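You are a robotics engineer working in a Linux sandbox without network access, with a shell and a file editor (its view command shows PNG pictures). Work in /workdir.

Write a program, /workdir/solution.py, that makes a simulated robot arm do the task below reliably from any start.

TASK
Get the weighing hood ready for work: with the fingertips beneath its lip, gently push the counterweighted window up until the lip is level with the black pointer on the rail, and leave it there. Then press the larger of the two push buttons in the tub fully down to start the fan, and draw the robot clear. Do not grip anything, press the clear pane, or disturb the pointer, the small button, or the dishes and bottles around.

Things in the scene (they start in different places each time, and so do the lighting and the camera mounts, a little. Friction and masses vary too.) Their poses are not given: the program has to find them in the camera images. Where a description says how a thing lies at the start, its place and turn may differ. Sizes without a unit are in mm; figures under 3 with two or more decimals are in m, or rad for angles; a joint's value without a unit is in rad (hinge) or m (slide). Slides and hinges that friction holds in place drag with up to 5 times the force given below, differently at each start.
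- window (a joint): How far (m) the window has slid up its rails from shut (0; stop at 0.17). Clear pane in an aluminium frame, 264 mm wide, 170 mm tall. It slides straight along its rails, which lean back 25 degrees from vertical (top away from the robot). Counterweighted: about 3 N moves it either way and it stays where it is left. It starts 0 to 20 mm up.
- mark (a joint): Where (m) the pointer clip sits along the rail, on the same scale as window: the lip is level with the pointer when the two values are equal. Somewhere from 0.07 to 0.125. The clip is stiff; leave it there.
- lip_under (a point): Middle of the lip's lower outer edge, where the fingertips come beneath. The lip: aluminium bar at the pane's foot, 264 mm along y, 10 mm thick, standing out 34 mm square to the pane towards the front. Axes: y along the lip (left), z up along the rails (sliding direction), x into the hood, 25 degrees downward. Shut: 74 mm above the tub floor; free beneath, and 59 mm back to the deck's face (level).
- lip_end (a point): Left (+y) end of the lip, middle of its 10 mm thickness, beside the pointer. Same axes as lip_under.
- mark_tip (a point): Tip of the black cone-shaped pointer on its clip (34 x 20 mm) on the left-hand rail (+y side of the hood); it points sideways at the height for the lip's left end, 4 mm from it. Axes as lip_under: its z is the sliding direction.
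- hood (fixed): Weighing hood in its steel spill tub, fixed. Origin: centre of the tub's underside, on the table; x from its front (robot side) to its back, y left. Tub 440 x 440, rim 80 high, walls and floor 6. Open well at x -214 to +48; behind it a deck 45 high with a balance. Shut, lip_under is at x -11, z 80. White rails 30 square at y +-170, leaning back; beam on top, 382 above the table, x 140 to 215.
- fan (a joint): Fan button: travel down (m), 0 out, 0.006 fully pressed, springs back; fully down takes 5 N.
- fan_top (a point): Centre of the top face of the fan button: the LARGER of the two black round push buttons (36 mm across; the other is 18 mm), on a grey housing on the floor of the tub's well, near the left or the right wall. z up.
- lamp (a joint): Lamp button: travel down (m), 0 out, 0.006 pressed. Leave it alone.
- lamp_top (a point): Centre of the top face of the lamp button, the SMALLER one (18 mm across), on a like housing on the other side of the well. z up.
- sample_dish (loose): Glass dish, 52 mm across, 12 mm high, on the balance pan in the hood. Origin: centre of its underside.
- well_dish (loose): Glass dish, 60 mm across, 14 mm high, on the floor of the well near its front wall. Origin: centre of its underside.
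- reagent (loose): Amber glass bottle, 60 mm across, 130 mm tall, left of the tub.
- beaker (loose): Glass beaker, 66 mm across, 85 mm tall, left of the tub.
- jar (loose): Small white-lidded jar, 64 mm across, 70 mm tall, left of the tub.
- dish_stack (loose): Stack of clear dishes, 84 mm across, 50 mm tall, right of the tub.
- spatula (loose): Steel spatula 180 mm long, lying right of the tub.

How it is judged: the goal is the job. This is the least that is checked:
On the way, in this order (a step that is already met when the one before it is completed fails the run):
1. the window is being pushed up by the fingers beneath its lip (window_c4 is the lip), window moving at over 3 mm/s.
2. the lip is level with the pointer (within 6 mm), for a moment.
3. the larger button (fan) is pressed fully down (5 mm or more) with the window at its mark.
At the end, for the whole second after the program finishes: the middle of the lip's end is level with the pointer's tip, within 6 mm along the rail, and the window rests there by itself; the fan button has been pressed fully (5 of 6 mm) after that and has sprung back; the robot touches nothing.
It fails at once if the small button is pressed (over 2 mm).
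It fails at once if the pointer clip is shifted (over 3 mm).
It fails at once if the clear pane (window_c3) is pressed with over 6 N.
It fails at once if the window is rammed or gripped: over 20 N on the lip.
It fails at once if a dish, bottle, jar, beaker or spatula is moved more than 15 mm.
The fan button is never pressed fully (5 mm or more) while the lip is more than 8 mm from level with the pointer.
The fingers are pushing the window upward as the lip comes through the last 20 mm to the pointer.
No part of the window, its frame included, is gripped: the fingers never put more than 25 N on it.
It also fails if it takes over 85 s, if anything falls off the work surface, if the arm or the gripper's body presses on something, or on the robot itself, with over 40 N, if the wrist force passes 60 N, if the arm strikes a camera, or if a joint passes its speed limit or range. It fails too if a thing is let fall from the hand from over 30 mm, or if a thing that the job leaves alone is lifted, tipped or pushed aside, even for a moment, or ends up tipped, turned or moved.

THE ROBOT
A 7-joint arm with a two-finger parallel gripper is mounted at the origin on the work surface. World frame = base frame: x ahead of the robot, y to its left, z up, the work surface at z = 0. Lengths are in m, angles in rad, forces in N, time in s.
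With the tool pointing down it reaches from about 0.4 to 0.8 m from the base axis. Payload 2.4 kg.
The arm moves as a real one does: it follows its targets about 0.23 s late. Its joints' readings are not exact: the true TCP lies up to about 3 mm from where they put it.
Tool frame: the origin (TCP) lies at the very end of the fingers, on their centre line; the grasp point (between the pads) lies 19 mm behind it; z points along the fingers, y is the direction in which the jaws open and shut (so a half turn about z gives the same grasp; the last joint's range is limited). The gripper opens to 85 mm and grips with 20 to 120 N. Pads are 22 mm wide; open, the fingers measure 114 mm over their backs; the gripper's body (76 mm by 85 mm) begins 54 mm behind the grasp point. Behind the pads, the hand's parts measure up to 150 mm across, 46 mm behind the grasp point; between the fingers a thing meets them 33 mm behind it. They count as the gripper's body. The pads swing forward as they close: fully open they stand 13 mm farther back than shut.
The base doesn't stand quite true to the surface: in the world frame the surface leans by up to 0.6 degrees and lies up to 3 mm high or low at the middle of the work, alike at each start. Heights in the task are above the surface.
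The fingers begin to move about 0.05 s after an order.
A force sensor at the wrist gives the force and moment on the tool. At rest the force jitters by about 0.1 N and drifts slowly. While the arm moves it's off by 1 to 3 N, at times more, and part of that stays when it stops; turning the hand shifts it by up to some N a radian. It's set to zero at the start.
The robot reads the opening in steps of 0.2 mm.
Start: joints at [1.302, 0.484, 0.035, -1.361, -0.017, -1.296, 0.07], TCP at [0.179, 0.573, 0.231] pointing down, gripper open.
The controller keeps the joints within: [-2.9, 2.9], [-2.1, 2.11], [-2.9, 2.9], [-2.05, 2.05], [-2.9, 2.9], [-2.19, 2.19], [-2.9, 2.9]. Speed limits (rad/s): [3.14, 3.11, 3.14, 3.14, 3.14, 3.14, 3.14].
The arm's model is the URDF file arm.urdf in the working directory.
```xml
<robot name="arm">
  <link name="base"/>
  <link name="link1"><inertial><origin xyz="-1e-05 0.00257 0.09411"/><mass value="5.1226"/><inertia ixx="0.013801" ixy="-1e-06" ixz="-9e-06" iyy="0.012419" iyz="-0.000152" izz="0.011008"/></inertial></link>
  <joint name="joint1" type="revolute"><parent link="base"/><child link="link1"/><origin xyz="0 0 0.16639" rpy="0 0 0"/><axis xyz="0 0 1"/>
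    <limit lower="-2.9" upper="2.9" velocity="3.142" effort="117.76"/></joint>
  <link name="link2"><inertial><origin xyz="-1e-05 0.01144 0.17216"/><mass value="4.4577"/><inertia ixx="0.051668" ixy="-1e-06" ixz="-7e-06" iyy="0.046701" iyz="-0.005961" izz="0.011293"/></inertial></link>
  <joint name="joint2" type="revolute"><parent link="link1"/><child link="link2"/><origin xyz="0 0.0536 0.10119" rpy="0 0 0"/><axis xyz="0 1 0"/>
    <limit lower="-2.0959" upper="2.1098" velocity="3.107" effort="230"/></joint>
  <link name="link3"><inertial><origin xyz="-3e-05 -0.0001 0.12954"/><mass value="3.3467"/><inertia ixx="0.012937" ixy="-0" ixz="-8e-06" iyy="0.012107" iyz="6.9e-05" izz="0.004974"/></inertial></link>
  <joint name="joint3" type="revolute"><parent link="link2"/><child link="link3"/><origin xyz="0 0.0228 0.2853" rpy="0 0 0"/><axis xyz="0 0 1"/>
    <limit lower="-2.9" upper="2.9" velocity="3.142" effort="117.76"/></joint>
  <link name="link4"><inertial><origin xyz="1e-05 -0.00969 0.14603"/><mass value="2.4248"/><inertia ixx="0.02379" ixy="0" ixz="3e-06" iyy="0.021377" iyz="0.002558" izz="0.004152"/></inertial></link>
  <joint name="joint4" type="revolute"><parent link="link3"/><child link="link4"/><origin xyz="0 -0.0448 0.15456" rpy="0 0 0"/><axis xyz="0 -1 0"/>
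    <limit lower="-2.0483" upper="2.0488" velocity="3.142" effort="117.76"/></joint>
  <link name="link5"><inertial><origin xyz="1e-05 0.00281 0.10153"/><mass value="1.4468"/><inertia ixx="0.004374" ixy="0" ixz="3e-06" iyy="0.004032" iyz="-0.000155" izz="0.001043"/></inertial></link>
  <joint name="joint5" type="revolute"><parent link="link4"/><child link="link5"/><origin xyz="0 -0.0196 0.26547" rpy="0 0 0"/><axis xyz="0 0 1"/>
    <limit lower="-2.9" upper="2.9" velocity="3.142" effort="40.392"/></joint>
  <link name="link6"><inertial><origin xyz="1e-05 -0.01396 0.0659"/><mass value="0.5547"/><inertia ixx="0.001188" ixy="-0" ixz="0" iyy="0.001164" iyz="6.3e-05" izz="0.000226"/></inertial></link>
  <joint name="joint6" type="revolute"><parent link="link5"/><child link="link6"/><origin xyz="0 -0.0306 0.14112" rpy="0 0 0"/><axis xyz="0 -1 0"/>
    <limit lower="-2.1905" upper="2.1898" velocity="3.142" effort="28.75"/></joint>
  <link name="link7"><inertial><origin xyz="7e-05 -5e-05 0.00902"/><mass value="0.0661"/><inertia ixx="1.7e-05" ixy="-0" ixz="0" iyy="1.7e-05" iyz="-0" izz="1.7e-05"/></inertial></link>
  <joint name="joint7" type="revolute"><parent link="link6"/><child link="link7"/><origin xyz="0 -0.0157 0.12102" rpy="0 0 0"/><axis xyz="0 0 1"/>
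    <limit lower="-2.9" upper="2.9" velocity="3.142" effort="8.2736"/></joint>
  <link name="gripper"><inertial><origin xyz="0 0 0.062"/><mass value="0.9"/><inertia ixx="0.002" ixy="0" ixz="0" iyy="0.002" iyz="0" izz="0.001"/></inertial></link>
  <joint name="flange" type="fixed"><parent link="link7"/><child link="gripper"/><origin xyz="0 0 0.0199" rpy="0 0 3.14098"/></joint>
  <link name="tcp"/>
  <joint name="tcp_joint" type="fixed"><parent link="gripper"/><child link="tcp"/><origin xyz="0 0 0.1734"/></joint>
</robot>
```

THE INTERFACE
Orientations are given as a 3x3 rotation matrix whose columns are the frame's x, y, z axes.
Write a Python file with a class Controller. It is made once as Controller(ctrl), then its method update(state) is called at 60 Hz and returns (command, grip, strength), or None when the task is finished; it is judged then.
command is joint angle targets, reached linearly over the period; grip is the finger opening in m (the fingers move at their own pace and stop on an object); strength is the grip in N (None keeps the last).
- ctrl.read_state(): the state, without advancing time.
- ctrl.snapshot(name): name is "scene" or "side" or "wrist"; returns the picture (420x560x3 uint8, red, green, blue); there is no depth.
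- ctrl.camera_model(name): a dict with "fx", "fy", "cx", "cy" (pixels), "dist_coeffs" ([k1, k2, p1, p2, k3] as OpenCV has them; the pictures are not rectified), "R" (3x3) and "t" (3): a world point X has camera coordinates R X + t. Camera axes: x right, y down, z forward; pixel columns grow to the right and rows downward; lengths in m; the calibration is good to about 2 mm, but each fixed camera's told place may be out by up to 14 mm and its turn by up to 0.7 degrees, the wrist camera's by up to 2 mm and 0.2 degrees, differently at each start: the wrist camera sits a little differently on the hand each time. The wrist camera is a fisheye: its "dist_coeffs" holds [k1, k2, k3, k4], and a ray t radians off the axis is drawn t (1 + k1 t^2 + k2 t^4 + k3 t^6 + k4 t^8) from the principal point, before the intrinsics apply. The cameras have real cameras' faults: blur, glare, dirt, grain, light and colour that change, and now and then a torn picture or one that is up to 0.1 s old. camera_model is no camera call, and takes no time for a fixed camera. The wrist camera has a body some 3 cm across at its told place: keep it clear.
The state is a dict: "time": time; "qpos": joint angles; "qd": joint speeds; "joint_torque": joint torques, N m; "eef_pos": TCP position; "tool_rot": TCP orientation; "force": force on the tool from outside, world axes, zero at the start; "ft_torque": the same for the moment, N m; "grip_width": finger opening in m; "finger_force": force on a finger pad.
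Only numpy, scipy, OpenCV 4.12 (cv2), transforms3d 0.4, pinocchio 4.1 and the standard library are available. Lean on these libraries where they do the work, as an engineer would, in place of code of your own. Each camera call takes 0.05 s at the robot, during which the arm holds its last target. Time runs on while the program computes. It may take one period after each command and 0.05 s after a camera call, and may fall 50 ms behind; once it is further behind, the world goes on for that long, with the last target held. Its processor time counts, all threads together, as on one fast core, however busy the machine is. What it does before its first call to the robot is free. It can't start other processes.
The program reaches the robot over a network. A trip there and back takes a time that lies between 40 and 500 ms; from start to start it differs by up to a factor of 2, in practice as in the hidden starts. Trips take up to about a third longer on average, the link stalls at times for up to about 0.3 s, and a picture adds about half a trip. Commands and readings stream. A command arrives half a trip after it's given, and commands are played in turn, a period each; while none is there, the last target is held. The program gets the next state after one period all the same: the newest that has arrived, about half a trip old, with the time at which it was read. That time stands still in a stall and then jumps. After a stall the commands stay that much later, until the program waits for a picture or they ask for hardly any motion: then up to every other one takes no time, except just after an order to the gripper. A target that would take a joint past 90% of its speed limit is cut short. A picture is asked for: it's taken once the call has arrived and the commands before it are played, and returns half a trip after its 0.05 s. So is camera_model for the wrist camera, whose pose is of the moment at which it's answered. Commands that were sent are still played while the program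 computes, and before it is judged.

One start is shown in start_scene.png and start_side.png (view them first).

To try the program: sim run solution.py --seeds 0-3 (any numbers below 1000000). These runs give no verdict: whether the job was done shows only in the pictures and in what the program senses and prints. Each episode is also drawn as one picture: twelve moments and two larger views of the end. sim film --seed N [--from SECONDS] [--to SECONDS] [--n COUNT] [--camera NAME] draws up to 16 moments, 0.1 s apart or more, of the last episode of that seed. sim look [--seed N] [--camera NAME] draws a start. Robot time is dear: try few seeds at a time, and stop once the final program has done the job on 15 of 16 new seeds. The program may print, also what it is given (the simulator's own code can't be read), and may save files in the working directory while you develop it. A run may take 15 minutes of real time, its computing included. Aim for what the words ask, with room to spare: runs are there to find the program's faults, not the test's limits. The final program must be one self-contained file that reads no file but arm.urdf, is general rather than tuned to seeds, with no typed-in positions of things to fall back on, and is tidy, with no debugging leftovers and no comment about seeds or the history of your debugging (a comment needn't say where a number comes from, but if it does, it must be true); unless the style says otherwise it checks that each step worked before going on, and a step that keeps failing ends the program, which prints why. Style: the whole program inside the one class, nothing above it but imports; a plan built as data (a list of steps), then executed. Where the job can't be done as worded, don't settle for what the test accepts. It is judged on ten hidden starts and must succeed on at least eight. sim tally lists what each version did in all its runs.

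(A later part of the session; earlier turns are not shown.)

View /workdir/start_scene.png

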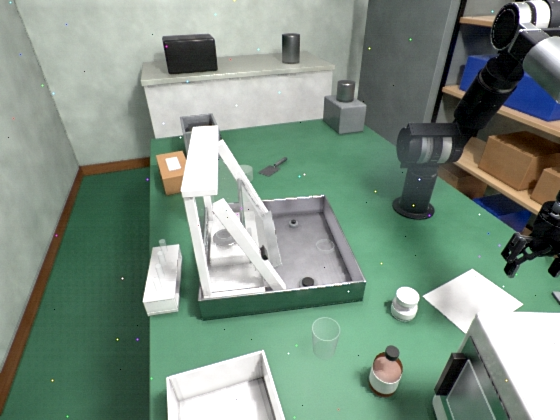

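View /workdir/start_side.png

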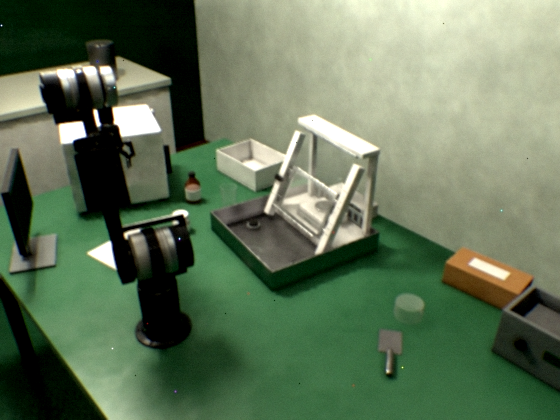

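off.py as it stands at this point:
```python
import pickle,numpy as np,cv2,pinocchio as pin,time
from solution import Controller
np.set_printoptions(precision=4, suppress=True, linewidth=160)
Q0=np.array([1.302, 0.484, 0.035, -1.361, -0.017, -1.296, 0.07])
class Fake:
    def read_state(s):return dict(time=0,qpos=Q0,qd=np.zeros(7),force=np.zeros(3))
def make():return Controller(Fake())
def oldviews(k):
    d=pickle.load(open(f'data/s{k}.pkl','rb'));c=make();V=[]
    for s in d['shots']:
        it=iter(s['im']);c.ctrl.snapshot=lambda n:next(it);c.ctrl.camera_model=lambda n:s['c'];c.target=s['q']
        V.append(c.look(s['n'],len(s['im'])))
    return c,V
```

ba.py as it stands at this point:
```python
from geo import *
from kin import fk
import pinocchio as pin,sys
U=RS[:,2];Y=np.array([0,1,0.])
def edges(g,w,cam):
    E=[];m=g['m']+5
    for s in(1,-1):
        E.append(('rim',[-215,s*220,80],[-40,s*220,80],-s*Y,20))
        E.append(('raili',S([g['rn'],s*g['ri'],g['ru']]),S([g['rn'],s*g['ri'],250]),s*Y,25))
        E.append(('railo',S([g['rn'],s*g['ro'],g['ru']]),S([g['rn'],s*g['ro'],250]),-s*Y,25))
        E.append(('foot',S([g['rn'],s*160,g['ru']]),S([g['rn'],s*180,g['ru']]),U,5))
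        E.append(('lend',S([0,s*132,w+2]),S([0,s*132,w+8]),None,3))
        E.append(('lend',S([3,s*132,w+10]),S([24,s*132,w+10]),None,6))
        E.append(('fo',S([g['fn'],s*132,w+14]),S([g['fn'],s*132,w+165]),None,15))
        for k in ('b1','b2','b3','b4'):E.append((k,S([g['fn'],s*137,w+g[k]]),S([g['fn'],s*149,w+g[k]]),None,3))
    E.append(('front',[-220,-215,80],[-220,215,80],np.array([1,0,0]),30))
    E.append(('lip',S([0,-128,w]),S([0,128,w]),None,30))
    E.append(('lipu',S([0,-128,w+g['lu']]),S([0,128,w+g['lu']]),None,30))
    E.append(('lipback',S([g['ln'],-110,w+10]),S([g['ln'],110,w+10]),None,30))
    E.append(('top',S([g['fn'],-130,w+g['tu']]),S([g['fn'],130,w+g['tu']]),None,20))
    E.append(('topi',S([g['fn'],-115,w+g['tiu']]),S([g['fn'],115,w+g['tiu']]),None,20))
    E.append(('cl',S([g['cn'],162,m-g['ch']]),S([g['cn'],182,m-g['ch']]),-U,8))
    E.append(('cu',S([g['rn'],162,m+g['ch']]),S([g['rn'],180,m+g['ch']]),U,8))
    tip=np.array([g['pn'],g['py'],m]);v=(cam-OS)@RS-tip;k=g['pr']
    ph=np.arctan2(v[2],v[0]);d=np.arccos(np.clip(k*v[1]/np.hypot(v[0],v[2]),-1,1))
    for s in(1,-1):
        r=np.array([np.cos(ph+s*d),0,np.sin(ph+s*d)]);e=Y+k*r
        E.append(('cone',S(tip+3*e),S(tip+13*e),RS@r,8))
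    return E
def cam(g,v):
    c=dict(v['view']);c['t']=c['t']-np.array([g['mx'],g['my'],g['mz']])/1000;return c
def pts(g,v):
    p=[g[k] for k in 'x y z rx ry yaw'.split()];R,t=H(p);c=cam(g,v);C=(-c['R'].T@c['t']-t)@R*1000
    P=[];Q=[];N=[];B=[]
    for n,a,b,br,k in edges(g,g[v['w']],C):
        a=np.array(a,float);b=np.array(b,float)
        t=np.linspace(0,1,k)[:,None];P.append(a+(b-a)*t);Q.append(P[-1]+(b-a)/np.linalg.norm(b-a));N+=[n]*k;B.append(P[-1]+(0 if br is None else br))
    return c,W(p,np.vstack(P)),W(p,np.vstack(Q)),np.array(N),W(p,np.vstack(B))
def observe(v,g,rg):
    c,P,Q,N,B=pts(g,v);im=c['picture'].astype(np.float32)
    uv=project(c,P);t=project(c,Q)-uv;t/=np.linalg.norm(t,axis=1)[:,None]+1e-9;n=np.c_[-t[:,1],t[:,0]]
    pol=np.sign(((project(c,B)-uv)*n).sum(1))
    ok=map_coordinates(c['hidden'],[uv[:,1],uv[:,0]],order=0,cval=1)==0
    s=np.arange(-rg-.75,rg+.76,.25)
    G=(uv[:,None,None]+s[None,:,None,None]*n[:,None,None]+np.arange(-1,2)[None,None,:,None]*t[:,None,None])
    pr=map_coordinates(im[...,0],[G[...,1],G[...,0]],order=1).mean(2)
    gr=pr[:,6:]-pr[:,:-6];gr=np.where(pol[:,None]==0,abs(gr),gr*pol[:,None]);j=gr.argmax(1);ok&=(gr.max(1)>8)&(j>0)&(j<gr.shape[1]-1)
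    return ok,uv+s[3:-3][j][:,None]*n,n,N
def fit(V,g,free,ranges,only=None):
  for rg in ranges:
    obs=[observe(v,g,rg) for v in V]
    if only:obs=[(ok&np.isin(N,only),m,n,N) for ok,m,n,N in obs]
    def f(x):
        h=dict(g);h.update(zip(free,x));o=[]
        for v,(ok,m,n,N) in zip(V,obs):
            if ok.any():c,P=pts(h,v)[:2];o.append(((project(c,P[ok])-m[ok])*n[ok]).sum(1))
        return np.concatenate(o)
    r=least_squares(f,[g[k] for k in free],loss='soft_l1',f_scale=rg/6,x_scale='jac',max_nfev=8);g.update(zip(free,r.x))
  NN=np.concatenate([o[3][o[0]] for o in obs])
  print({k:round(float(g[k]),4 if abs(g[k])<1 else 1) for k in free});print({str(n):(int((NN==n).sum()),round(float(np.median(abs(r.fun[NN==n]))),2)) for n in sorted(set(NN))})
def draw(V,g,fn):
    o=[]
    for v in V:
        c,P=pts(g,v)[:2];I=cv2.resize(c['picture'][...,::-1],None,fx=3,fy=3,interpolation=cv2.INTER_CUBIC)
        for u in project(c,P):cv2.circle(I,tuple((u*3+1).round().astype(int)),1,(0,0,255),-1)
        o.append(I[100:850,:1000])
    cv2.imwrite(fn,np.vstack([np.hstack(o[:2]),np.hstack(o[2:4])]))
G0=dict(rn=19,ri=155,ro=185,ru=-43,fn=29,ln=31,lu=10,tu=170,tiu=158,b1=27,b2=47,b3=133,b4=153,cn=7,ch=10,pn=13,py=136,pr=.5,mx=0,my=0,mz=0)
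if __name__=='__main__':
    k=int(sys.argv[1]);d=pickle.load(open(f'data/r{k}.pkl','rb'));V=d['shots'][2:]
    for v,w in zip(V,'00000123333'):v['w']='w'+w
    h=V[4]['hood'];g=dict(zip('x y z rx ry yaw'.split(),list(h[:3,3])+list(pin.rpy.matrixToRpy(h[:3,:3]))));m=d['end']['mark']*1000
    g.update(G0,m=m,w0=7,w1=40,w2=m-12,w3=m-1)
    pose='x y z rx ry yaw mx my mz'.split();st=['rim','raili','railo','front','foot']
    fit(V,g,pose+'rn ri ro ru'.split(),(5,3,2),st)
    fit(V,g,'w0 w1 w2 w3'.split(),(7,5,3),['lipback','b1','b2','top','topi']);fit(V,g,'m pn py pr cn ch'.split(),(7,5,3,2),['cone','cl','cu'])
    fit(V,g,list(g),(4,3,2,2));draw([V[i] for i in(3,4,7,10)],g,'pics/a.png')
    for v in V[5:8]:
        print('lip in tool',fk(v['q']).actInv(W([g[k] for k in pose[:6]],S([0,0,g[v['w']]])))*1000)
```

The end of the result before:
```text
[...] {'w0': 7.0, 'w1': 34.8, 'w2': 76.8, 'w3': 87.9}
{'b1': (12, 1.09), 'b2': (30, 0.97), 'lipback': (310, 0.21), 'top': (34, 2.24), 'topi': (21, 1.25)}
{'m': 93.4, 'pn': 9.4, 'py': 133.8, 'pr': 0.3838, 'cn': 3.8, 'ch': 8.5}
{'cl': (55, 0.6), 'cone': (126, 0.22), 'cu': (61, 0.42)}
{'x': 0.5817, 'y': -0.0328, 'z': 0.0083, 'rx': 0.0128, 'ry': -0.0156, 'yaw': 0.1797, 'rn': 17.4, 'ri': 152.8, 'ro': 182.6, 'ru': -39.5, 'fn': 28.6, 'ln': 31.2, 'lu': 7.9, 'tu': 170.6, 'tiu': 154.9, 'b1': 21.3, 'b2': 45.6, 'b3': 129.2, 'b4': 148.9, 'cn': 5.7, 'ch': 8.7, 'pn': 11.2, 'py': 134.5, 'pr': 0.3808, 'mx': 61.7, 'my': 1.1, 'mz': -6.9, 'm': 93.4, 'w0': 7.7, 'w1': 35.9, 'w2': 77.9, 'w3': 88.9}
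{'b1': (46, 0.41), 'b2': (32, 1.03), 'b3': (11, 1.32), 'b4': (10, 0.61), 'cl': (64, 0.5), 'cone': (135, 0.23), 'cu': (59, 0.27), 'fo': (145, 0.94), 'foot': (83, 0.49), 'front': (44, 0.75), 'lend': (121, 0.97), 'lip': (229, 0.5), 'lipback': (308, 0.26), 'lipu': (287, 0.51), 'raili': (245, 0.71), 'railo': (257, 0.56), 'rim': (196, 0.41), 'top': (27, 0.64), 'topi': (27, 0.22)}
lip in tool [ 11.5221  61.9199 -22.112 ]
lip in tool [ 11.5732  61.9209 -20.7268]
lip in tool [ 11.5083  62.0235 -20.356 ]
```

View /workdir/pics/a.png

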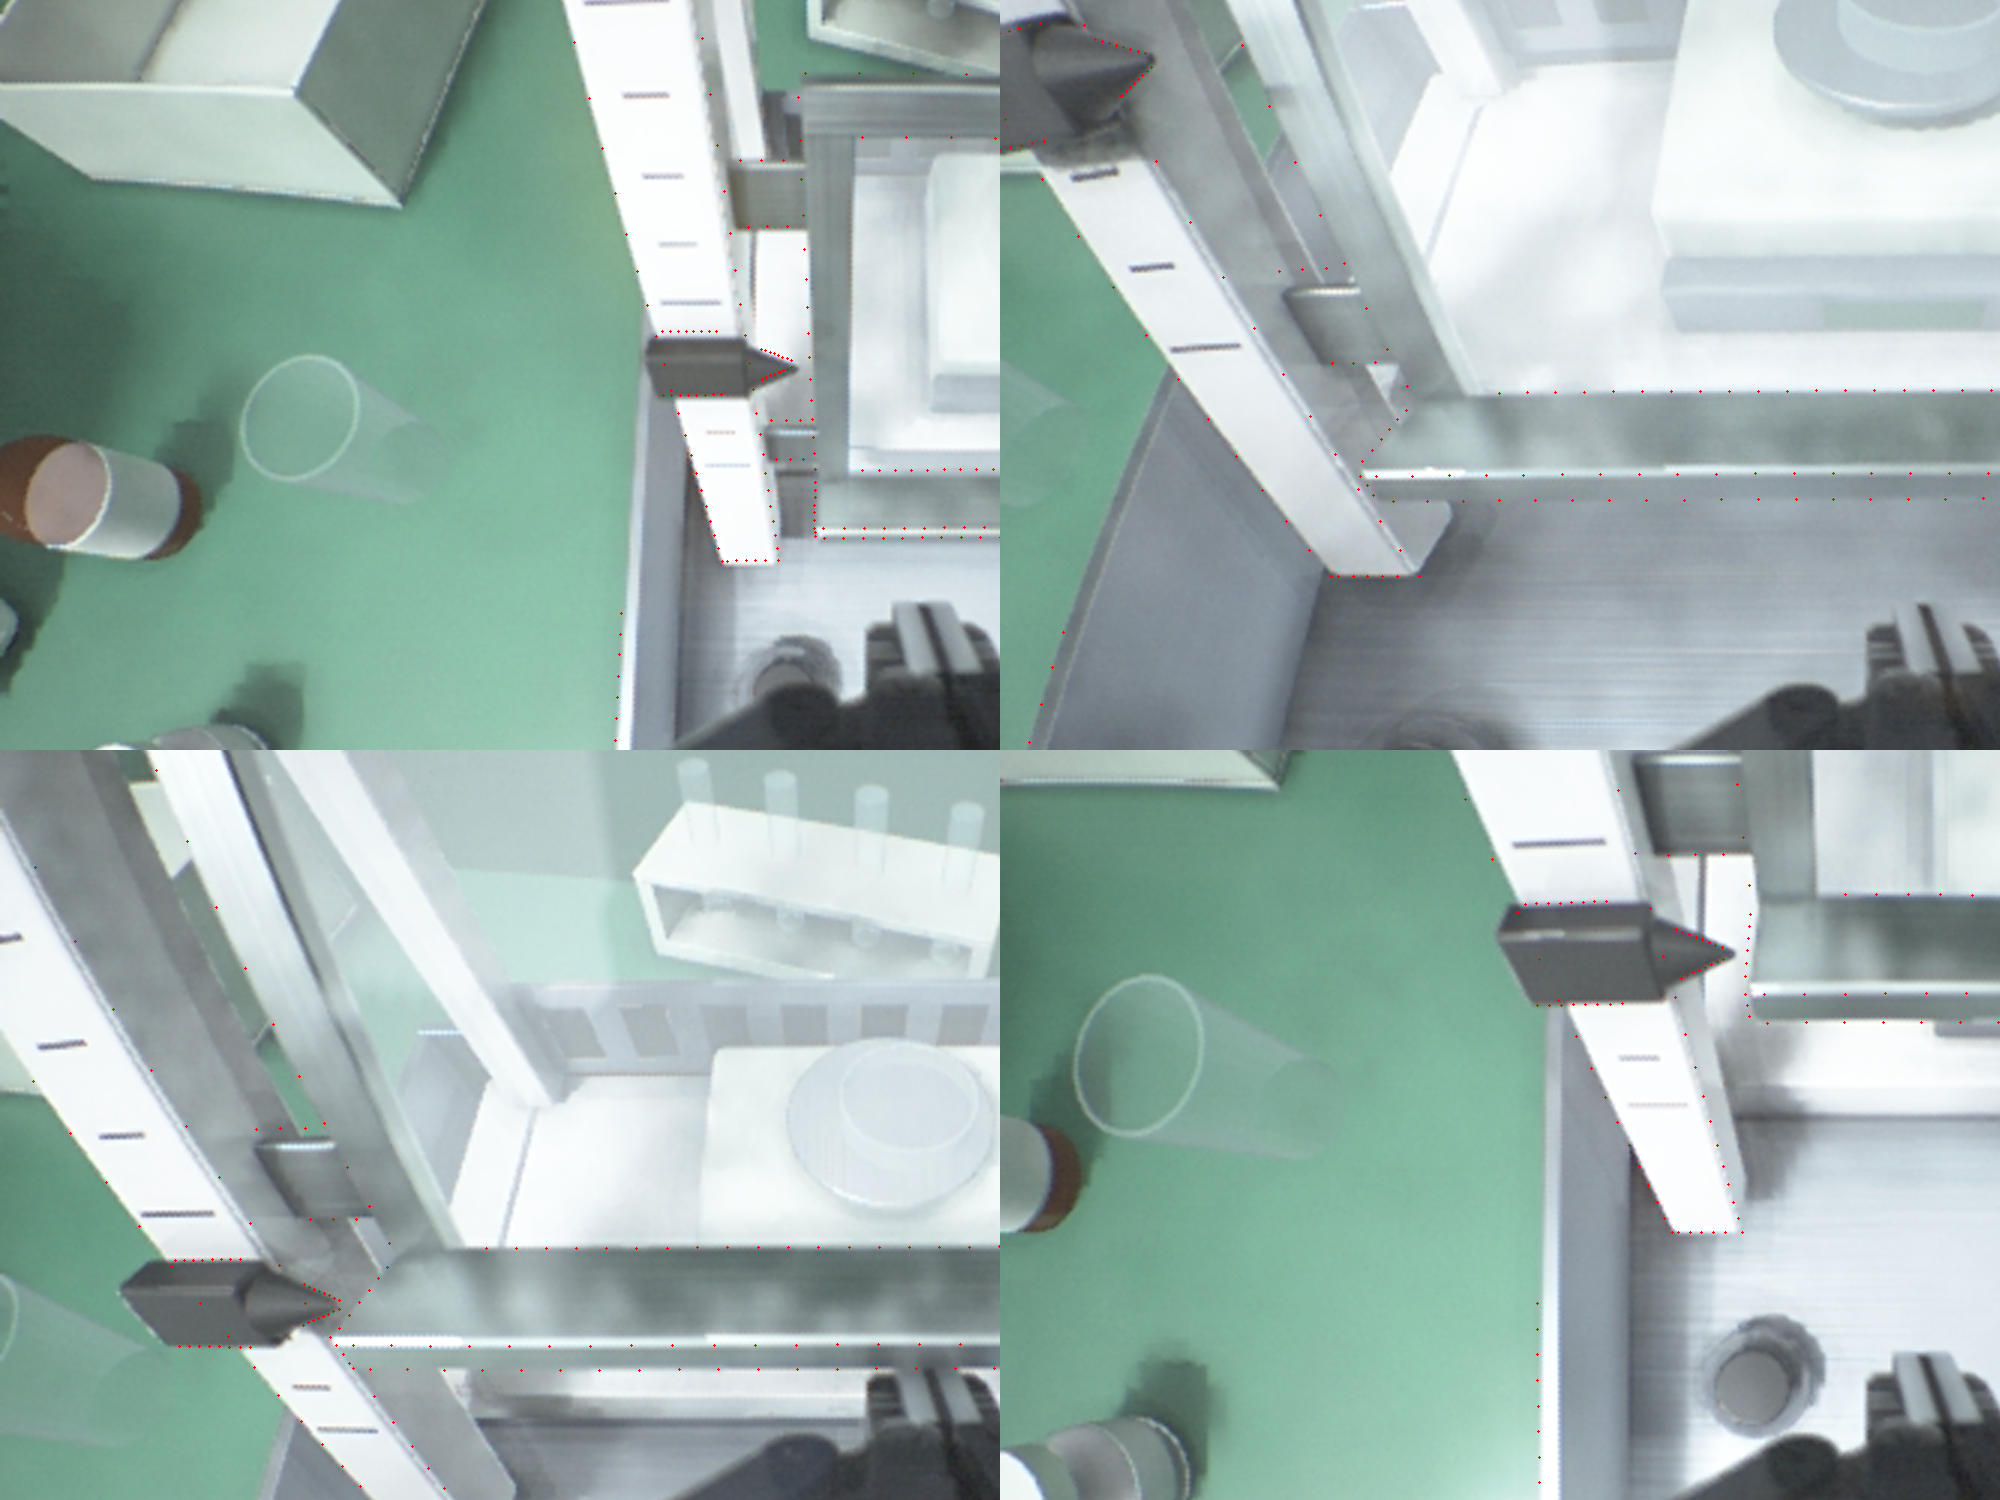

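```bash
cd /workdir && python3 - <<'E'
s=open('ba.py').read()
s=s.replace("""    c=dict(v['view']);c['t']=c['t']-np.array([g['mx'],g['my'],g['mz']])/1000;return c""",
"""    c=dict(v['view']);T=pin.SE3(c['R'],c['t']);q=v['target']
    T=T*fk(q)*fk(q+np.array([g['j%d'%i] for i in range(1,7)]+[0])/1000).inverse()
    T=pin.SE3(pin.exp3(np.array([g['ax'],g['ay'],g['az']])/1000),-np.array([g['mx'],g['my'],g['mz']])/1000)*T
    c['R']=T.rotation;c['t']=T.translation;c['fx']*=1+g['f']/100;c['fy']*=1+(g['f']+g['fa'])/100;c['cx']+=g['cx'];c['cy']+=g['cy'];c['dist_coeffs']=c['dist_coeffs']+[g['k1']/100,0,0,0];return c
PRI=dict(mx=1.5,my=1.5,mz=1.5,ax=2.5,ay=2.5,az=2.5,f=2,fa=.5,cx=4,cy=4,k1=3,**{'j%d'%i:2 for i in range(1,7)})""")
s=s.replace("        return np.concatenate(o)","        return np.concatenate(o+[[1.0*(h[k]-G0[k])/PRI.get(k,10) for k in free if k in G0]])")
s=s.replace("abs(r.fun[NN==n])","abs(r.fun[:len(NN)][NN==n])")
s=s.replace("mx=0,my=0,mz=0)","**{k:0 for k in PRI})")
s=s.replace("pose='x y z rx ry yaw mx my mz'.split()","pose='x y z rx ry yaw'.split()+list(PRI)")
s=s.replace("pose+'rn ri ro ru'.split(),(5,3,2)","pose+'rn ru'.split(),(5,3,2)").replace("fit(V,g,list(g),","fit(V,g,[k for k in g if k not in('ri','ro')],")
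s=s.replace("    for v in V[5:8]:","    pickle.dump(g,open(f'data/g{k}.pkl','wb'))\n    for v in V[5:8]:")
s=s.replace("fk(v['q'])","fk(v['q']+np.array([g['j%d'%i] for i in range(1,7)]+[0])/1000)")
open('ba.py','w').write(s)
E
python3 ba.py 1 > o1 & python3 ba.py 0 > o0; wait; cat o1 o0; python3 ba.py 0 >/dev/null
```

View /workdir/pics/a.png

```text
{'x': 0.5206, 'y': 0.0511, 'z': -0.0005, 'rx': 0.0105, 'ry': -0.0088, 'yaw': -0.1879, 'mx': 0.0461, 'my': 2.6, 'mz': -1.4, 'ax': -7.3, 'ay': -6.3, 'az': 6.4, 'f': 1.0, 'fa': -0.1943, 'cx': 1.5, 'cy': 0.1716, 'k1': -0.2414, 'j1': -0.0001, 'j2': -0.8252, 'j3': 6.6, 'j4': -0.5843, 'j5': -2.3, 'j6': 0.9928, 'rn': 20.3, 'ru': -42.1}
{'foot': (68, 0.24), 'front': (35, 0.16), 'raili': (70, 0.78), 'railo': (293, 0.21), 'rim': (167, 0.26)}
{'w0': 7.5, 'w1': 35.9, 'w2': 105.5, 'w3': 119.5}
{'b1': (31, 1.62), 'b2': (32, 1.4), 'lipback': (62, 0.88), 'top': (31, 0.75), 'topi': (3, 2.05)}
{'m': 120.9, 'pn': 12.7, 'py': 135.0, 'pr': 0.397, 'cn': 5.1, 'ch': 6.3}
{'cl': (53, 0.58), 'cone': (119, 0.3), 'cu': (48, 0.43)}
{'x': 0.522, 'y': 0.0498, 'z': 0.0005, 'rx': 0.0063, 'ry': -0.0093, 'yaw': -0.1899, 'rn': 19.1, 'ru': -42.8, 'fn': 28.5, 'ln': 30.6, 'lu': 7.5, 'tu': 166.6, 'tiu': 152.9, 'b1': 22.2, 'b2': 46.0, 'b3': 133.0, 'b4': 149.2, 'cn': 4.7, 'ch': 6.7, 'pn': 11.7, 'py': 135.2, 'pr': 0.4008, 'mx': -0.0901, 'my': 3.1, 'mz': -1.5, 'ax': -1.7, 'ay': -6.5, 'az': 6.1, 'f': 0.2559, 'fa': 0.3306, 'cx': 0.3545, 'cy': 1.9, 'k1': 0.4933, 'j1': 0.0005, 'j2': 0.5394, 'j3': 6.2, 'j4': -0.8539, 'j5': -0.1851, 'j6': 2.1, 'm': 119.3, 'w0': 8.3, 'w1': 35.7, 'w2': 105.8, 'w3': 117.0}
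{'b1': (39, 0.4), 'b2': (31, 0.9), 'b4': (2, 0.75), 'cl': (53, 0.24), 'cone': (119, 0.25), 'cu': (48, 0.3), 'fo': (122, 0.25), 'foot': (69, 0.28), 'front': (35, 0.26), 'lend': (103, 0.46), 'lip': (94, 0.5), 'lipback': (61, 0.21), 'lipu': (141, 0.26), 'raili': (70, 0.98), 'railo': (287, 0.23), 'rim': (172, 0.48), 'top': (29, 0.48), 'topi': (5, 0.05)}
lip in tool [  9.3654  -1.6366 -14.1179]
lip in tool [  9.4717  -2.214  -12.7612]
lip in tool [  9.9861  -2.3916 -12.8938]
{'x': 0.572, 'y': 0.0308, 'z': -0.0006, 'rx': 0.0032, 'ry': -0.0084, 'yaw': 0.1821, 'mx': 0.0048, 'my': 1.2, 'mz': -0.371, 'ax': 0.1358, 'ay': -7.1, 'az': 4.5, 'f': -0.216, 'fa': 0.2742, 'cx': 2.1, 'cy': 1.4, 'k1': 0.5398, 'j1': 0.0001, 'j2': 1.4, 'j3': 6.6, 'j4': 0.4249, 'j5': -2.9, 'j6': 2.4, 'rn': 20.1, 'ru': -41.4}
{'foot': (92, 0.22), 'front': (52, 0.27), 'raili': (264, 0.34), 'railo': (279, 0.27), 'rim': (198, 0.24)}
{'w0': 8.4, 'w1': 37.5, 'w2': 79.6, 'w3': 90.6}
{'b1': (12, 2.03), 'b2': (30, 1.18), 'lipback': (330, 0.31), 'top': (38, 0.85), 'topi': (40, 0.3)}
{'m': 93.7, 'pn': 12.1, 'py': 134.4, 'pr': 0.3875, 'cn': 5.0, 'ch': 7.4}
{'cl': (62, 0.28), 'cone': (144, 0.21), 'cu': (58, 0.2)}
{'x': 0.5725, 'y': 0.0299, 'z': 0.0012, 'rx': 0.0046, 'ry': -0.0096, 'yaw': 0.1818, 'rn': 19.2, 'ru': -42.1, 'fn': 28.7, 'ln': 31.4, 'lu': 7.8, 'tu': 171.1, 'tiu': 158.4, 'b1': 21.3, 'b2': 46.0, 'b3': 131.0, 'b4': 150.8, 'cn': 4.6, 'ch': 7.5, 'pn': 11.4, 'py': 134.7, 'pr': 0.3875, 'mx': 0.053, 'my': 1.6, 'mz': -1.3, 'ax': 1.6, 'ay': -4.2, 'az': 3.5, 'f': -0.145, 'fa': 0.5364, 'cx': 0.9486, 'cy': 1.3, 'k1': 0.4614, 'j1': -0.0001, 'j2': 0.2411, 'j3': 5.9, 'j4': 0.0421, 'j5': -2.1, 'j6': 3.0, 'm': 92.8, 'w0': 6.2, 'w1': 35.6, 'w2': 77.7, 'w3': 88.7}
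{'b1': (51, 0.32), 'b2': (30, 0.97), 'b3': (12, 0.17), 'b4': (11, 0.9), 'cl': (62, 0.28), 'cone': (143, 0.22), 'cu': (57, 0.3), 'fo': (158, 0.23), 'foot': (92, 0.26), 'front': (52, 0.29), 'lend': (136, 0.49), 'lip': (210, 0.26), 'lipback': (328, 0.16), 'lipu': (285, 0.54), 'raili': (257, 0.32), 'railo': (278, 0.24), 'rim': (200, 0.27), 'top': (36, 0.32), 'topi': (40, 0.24)}
lip in tool [ 10.1753  -0.5224 -16.3847]
lip in tool [ 10.2034  -1.01   -14.9283]
lip in tool [ 10.1818  -1.0378 -14.5435]
```

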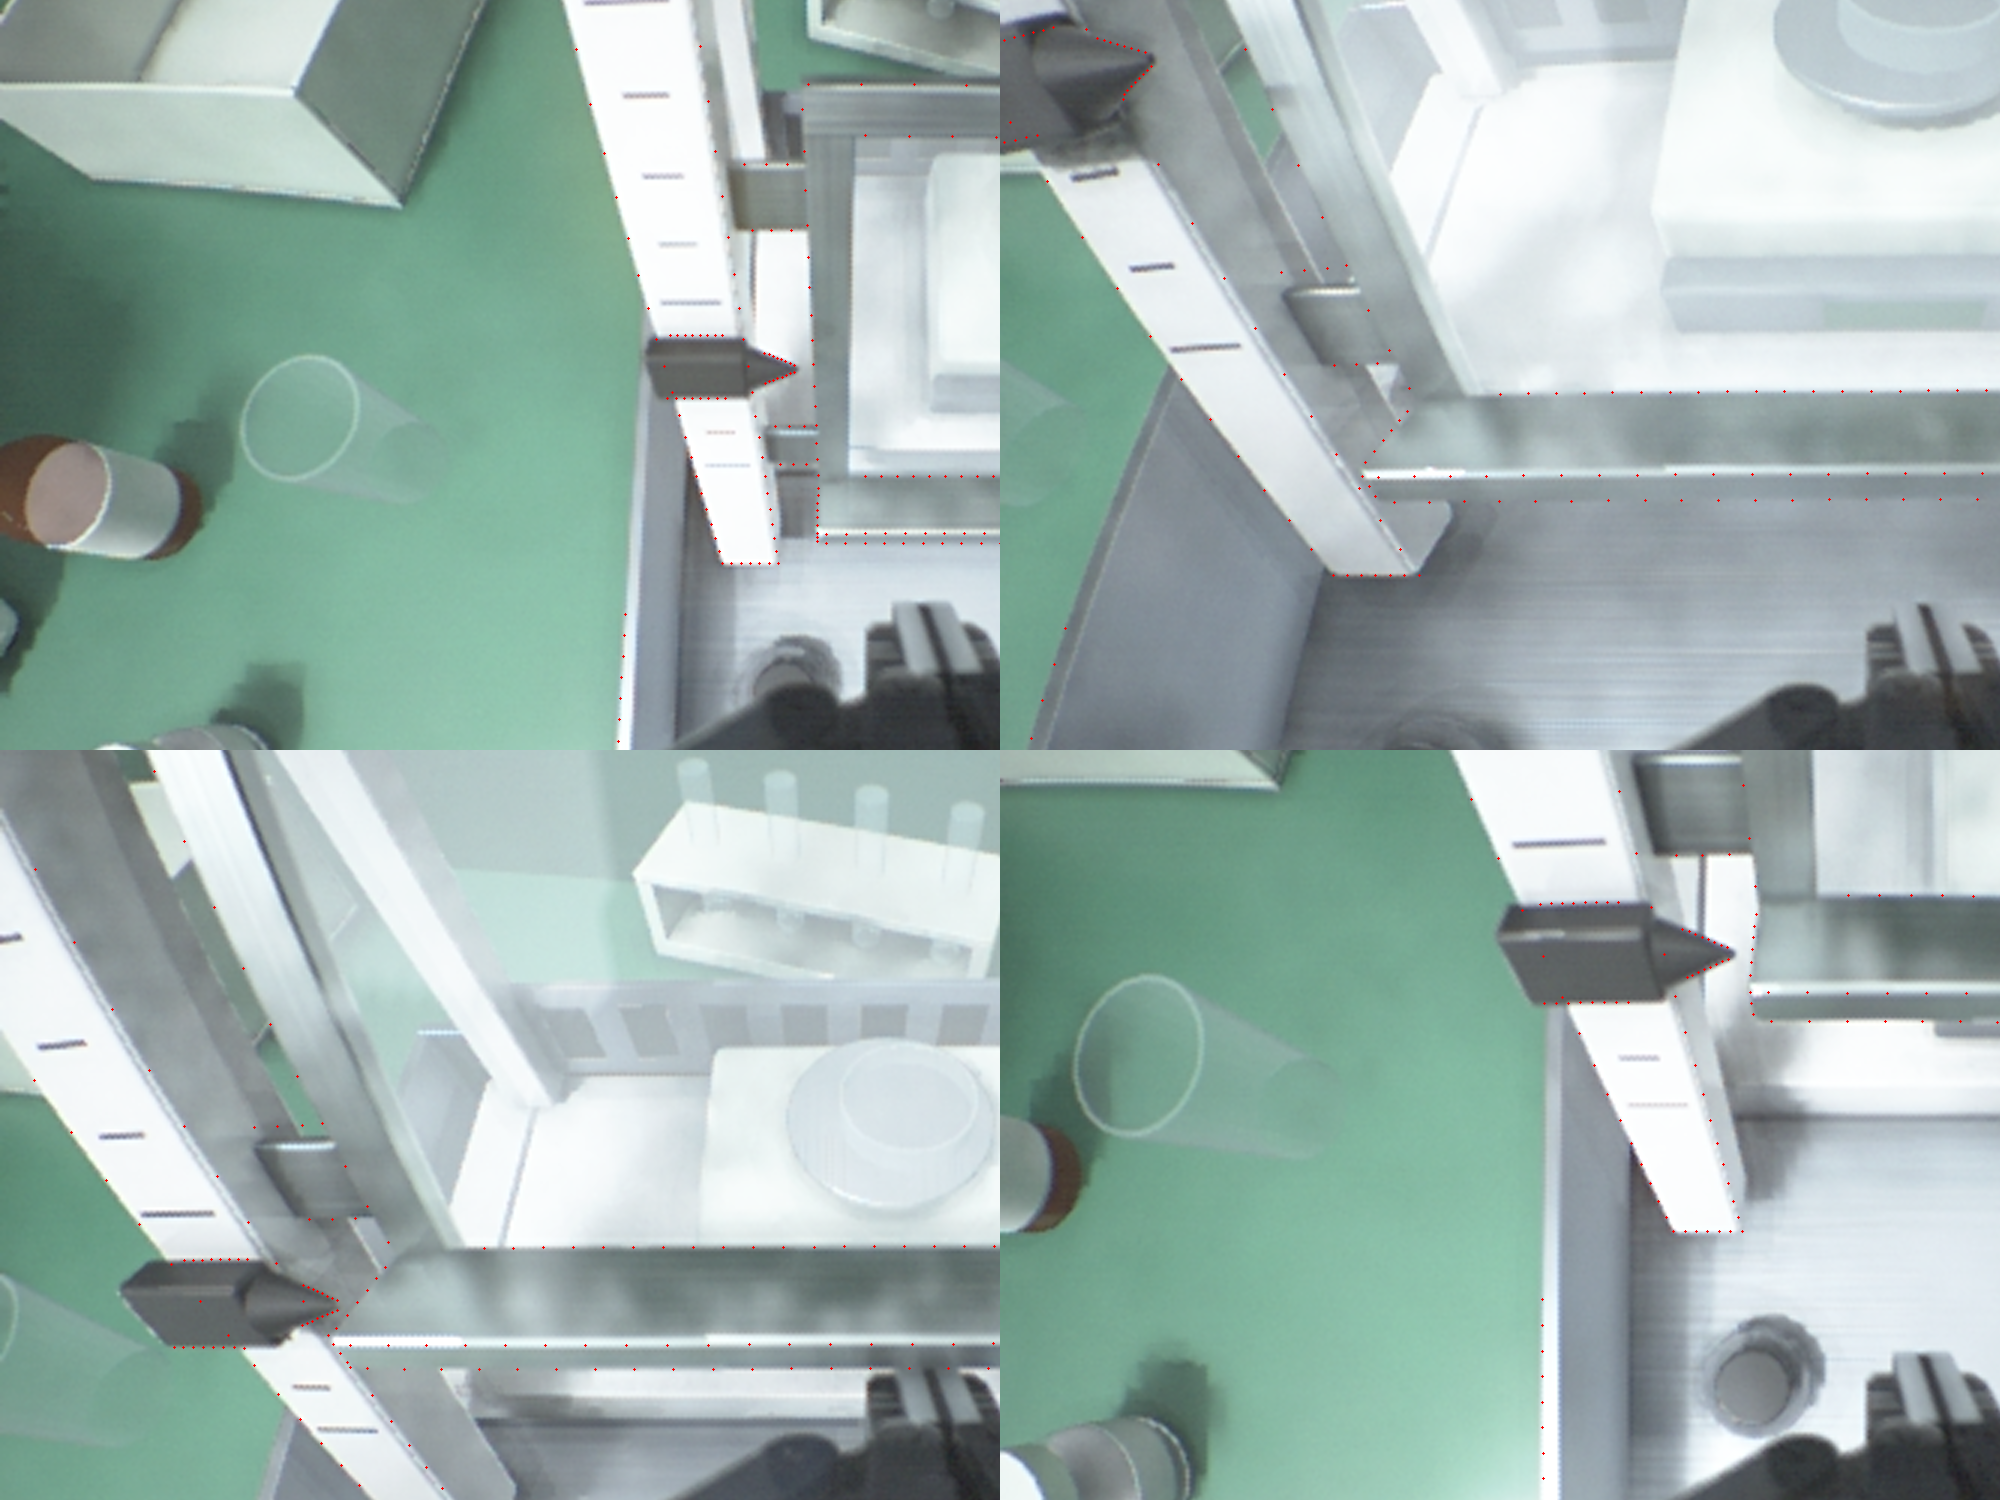

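```bash
cd /workdir && cat > t10.py <<'E'
from off import *
rows=[]
for k in(0,1):
    d=pickle.load(open(f'data/r{k}.pkl','rb'));g=pickle.load(open(f'data/g{k}.pkl','rb'));V=d['shots'][2:];c=make();H=pin.SE3(V[4]['hood'])
    for i in (2,4,7,9,10):
        v=dict(V[i]['view']);v['picture']=v['picture'].astype(np.float32)
        h,sh=c.fit_hood([v],H,(5,3,2),.001,.001);S=h*c.SLIDE;w=g['w'+'00000123333'[i]]/1000
        u=np.arange(.085,-.025,-.0005)+w;y=np.arange(.19,-.13,-.0005)
        G=np.stack(np.broadcast_arrays(0,y[None],u[:,None]),-1)
        I=np.nan_to_num(np.stack([c.sample(v,c.project(v,c.place(S,G)),ch) for ch in(2,1,0)],-1))
        I=(255*(I/255)**(5 if k else 1)).astype(np.uint8)
        for z in(0,.01):cv2.line(I,(630,int((.085-z)/.0005)),(640,int((.085-z)/.0005)),(0,0,255))
        p=I[:,130:300].mean((1,2));P=np.full((len(u),260,3),255,np.uint8);cv2.polylines(P,[np.c_[p,np.arange(len(u))].astype(np.int32)],False,(0,0,0))
        rows.append(np.hstack([I,P]))
cv2.imwrite('pics/a.png',np.hstack([np.vstack(rows[:5]),np.vstack(rows[5:])]))
E
python3 t10.py
```

View /workdir/pics/a.png

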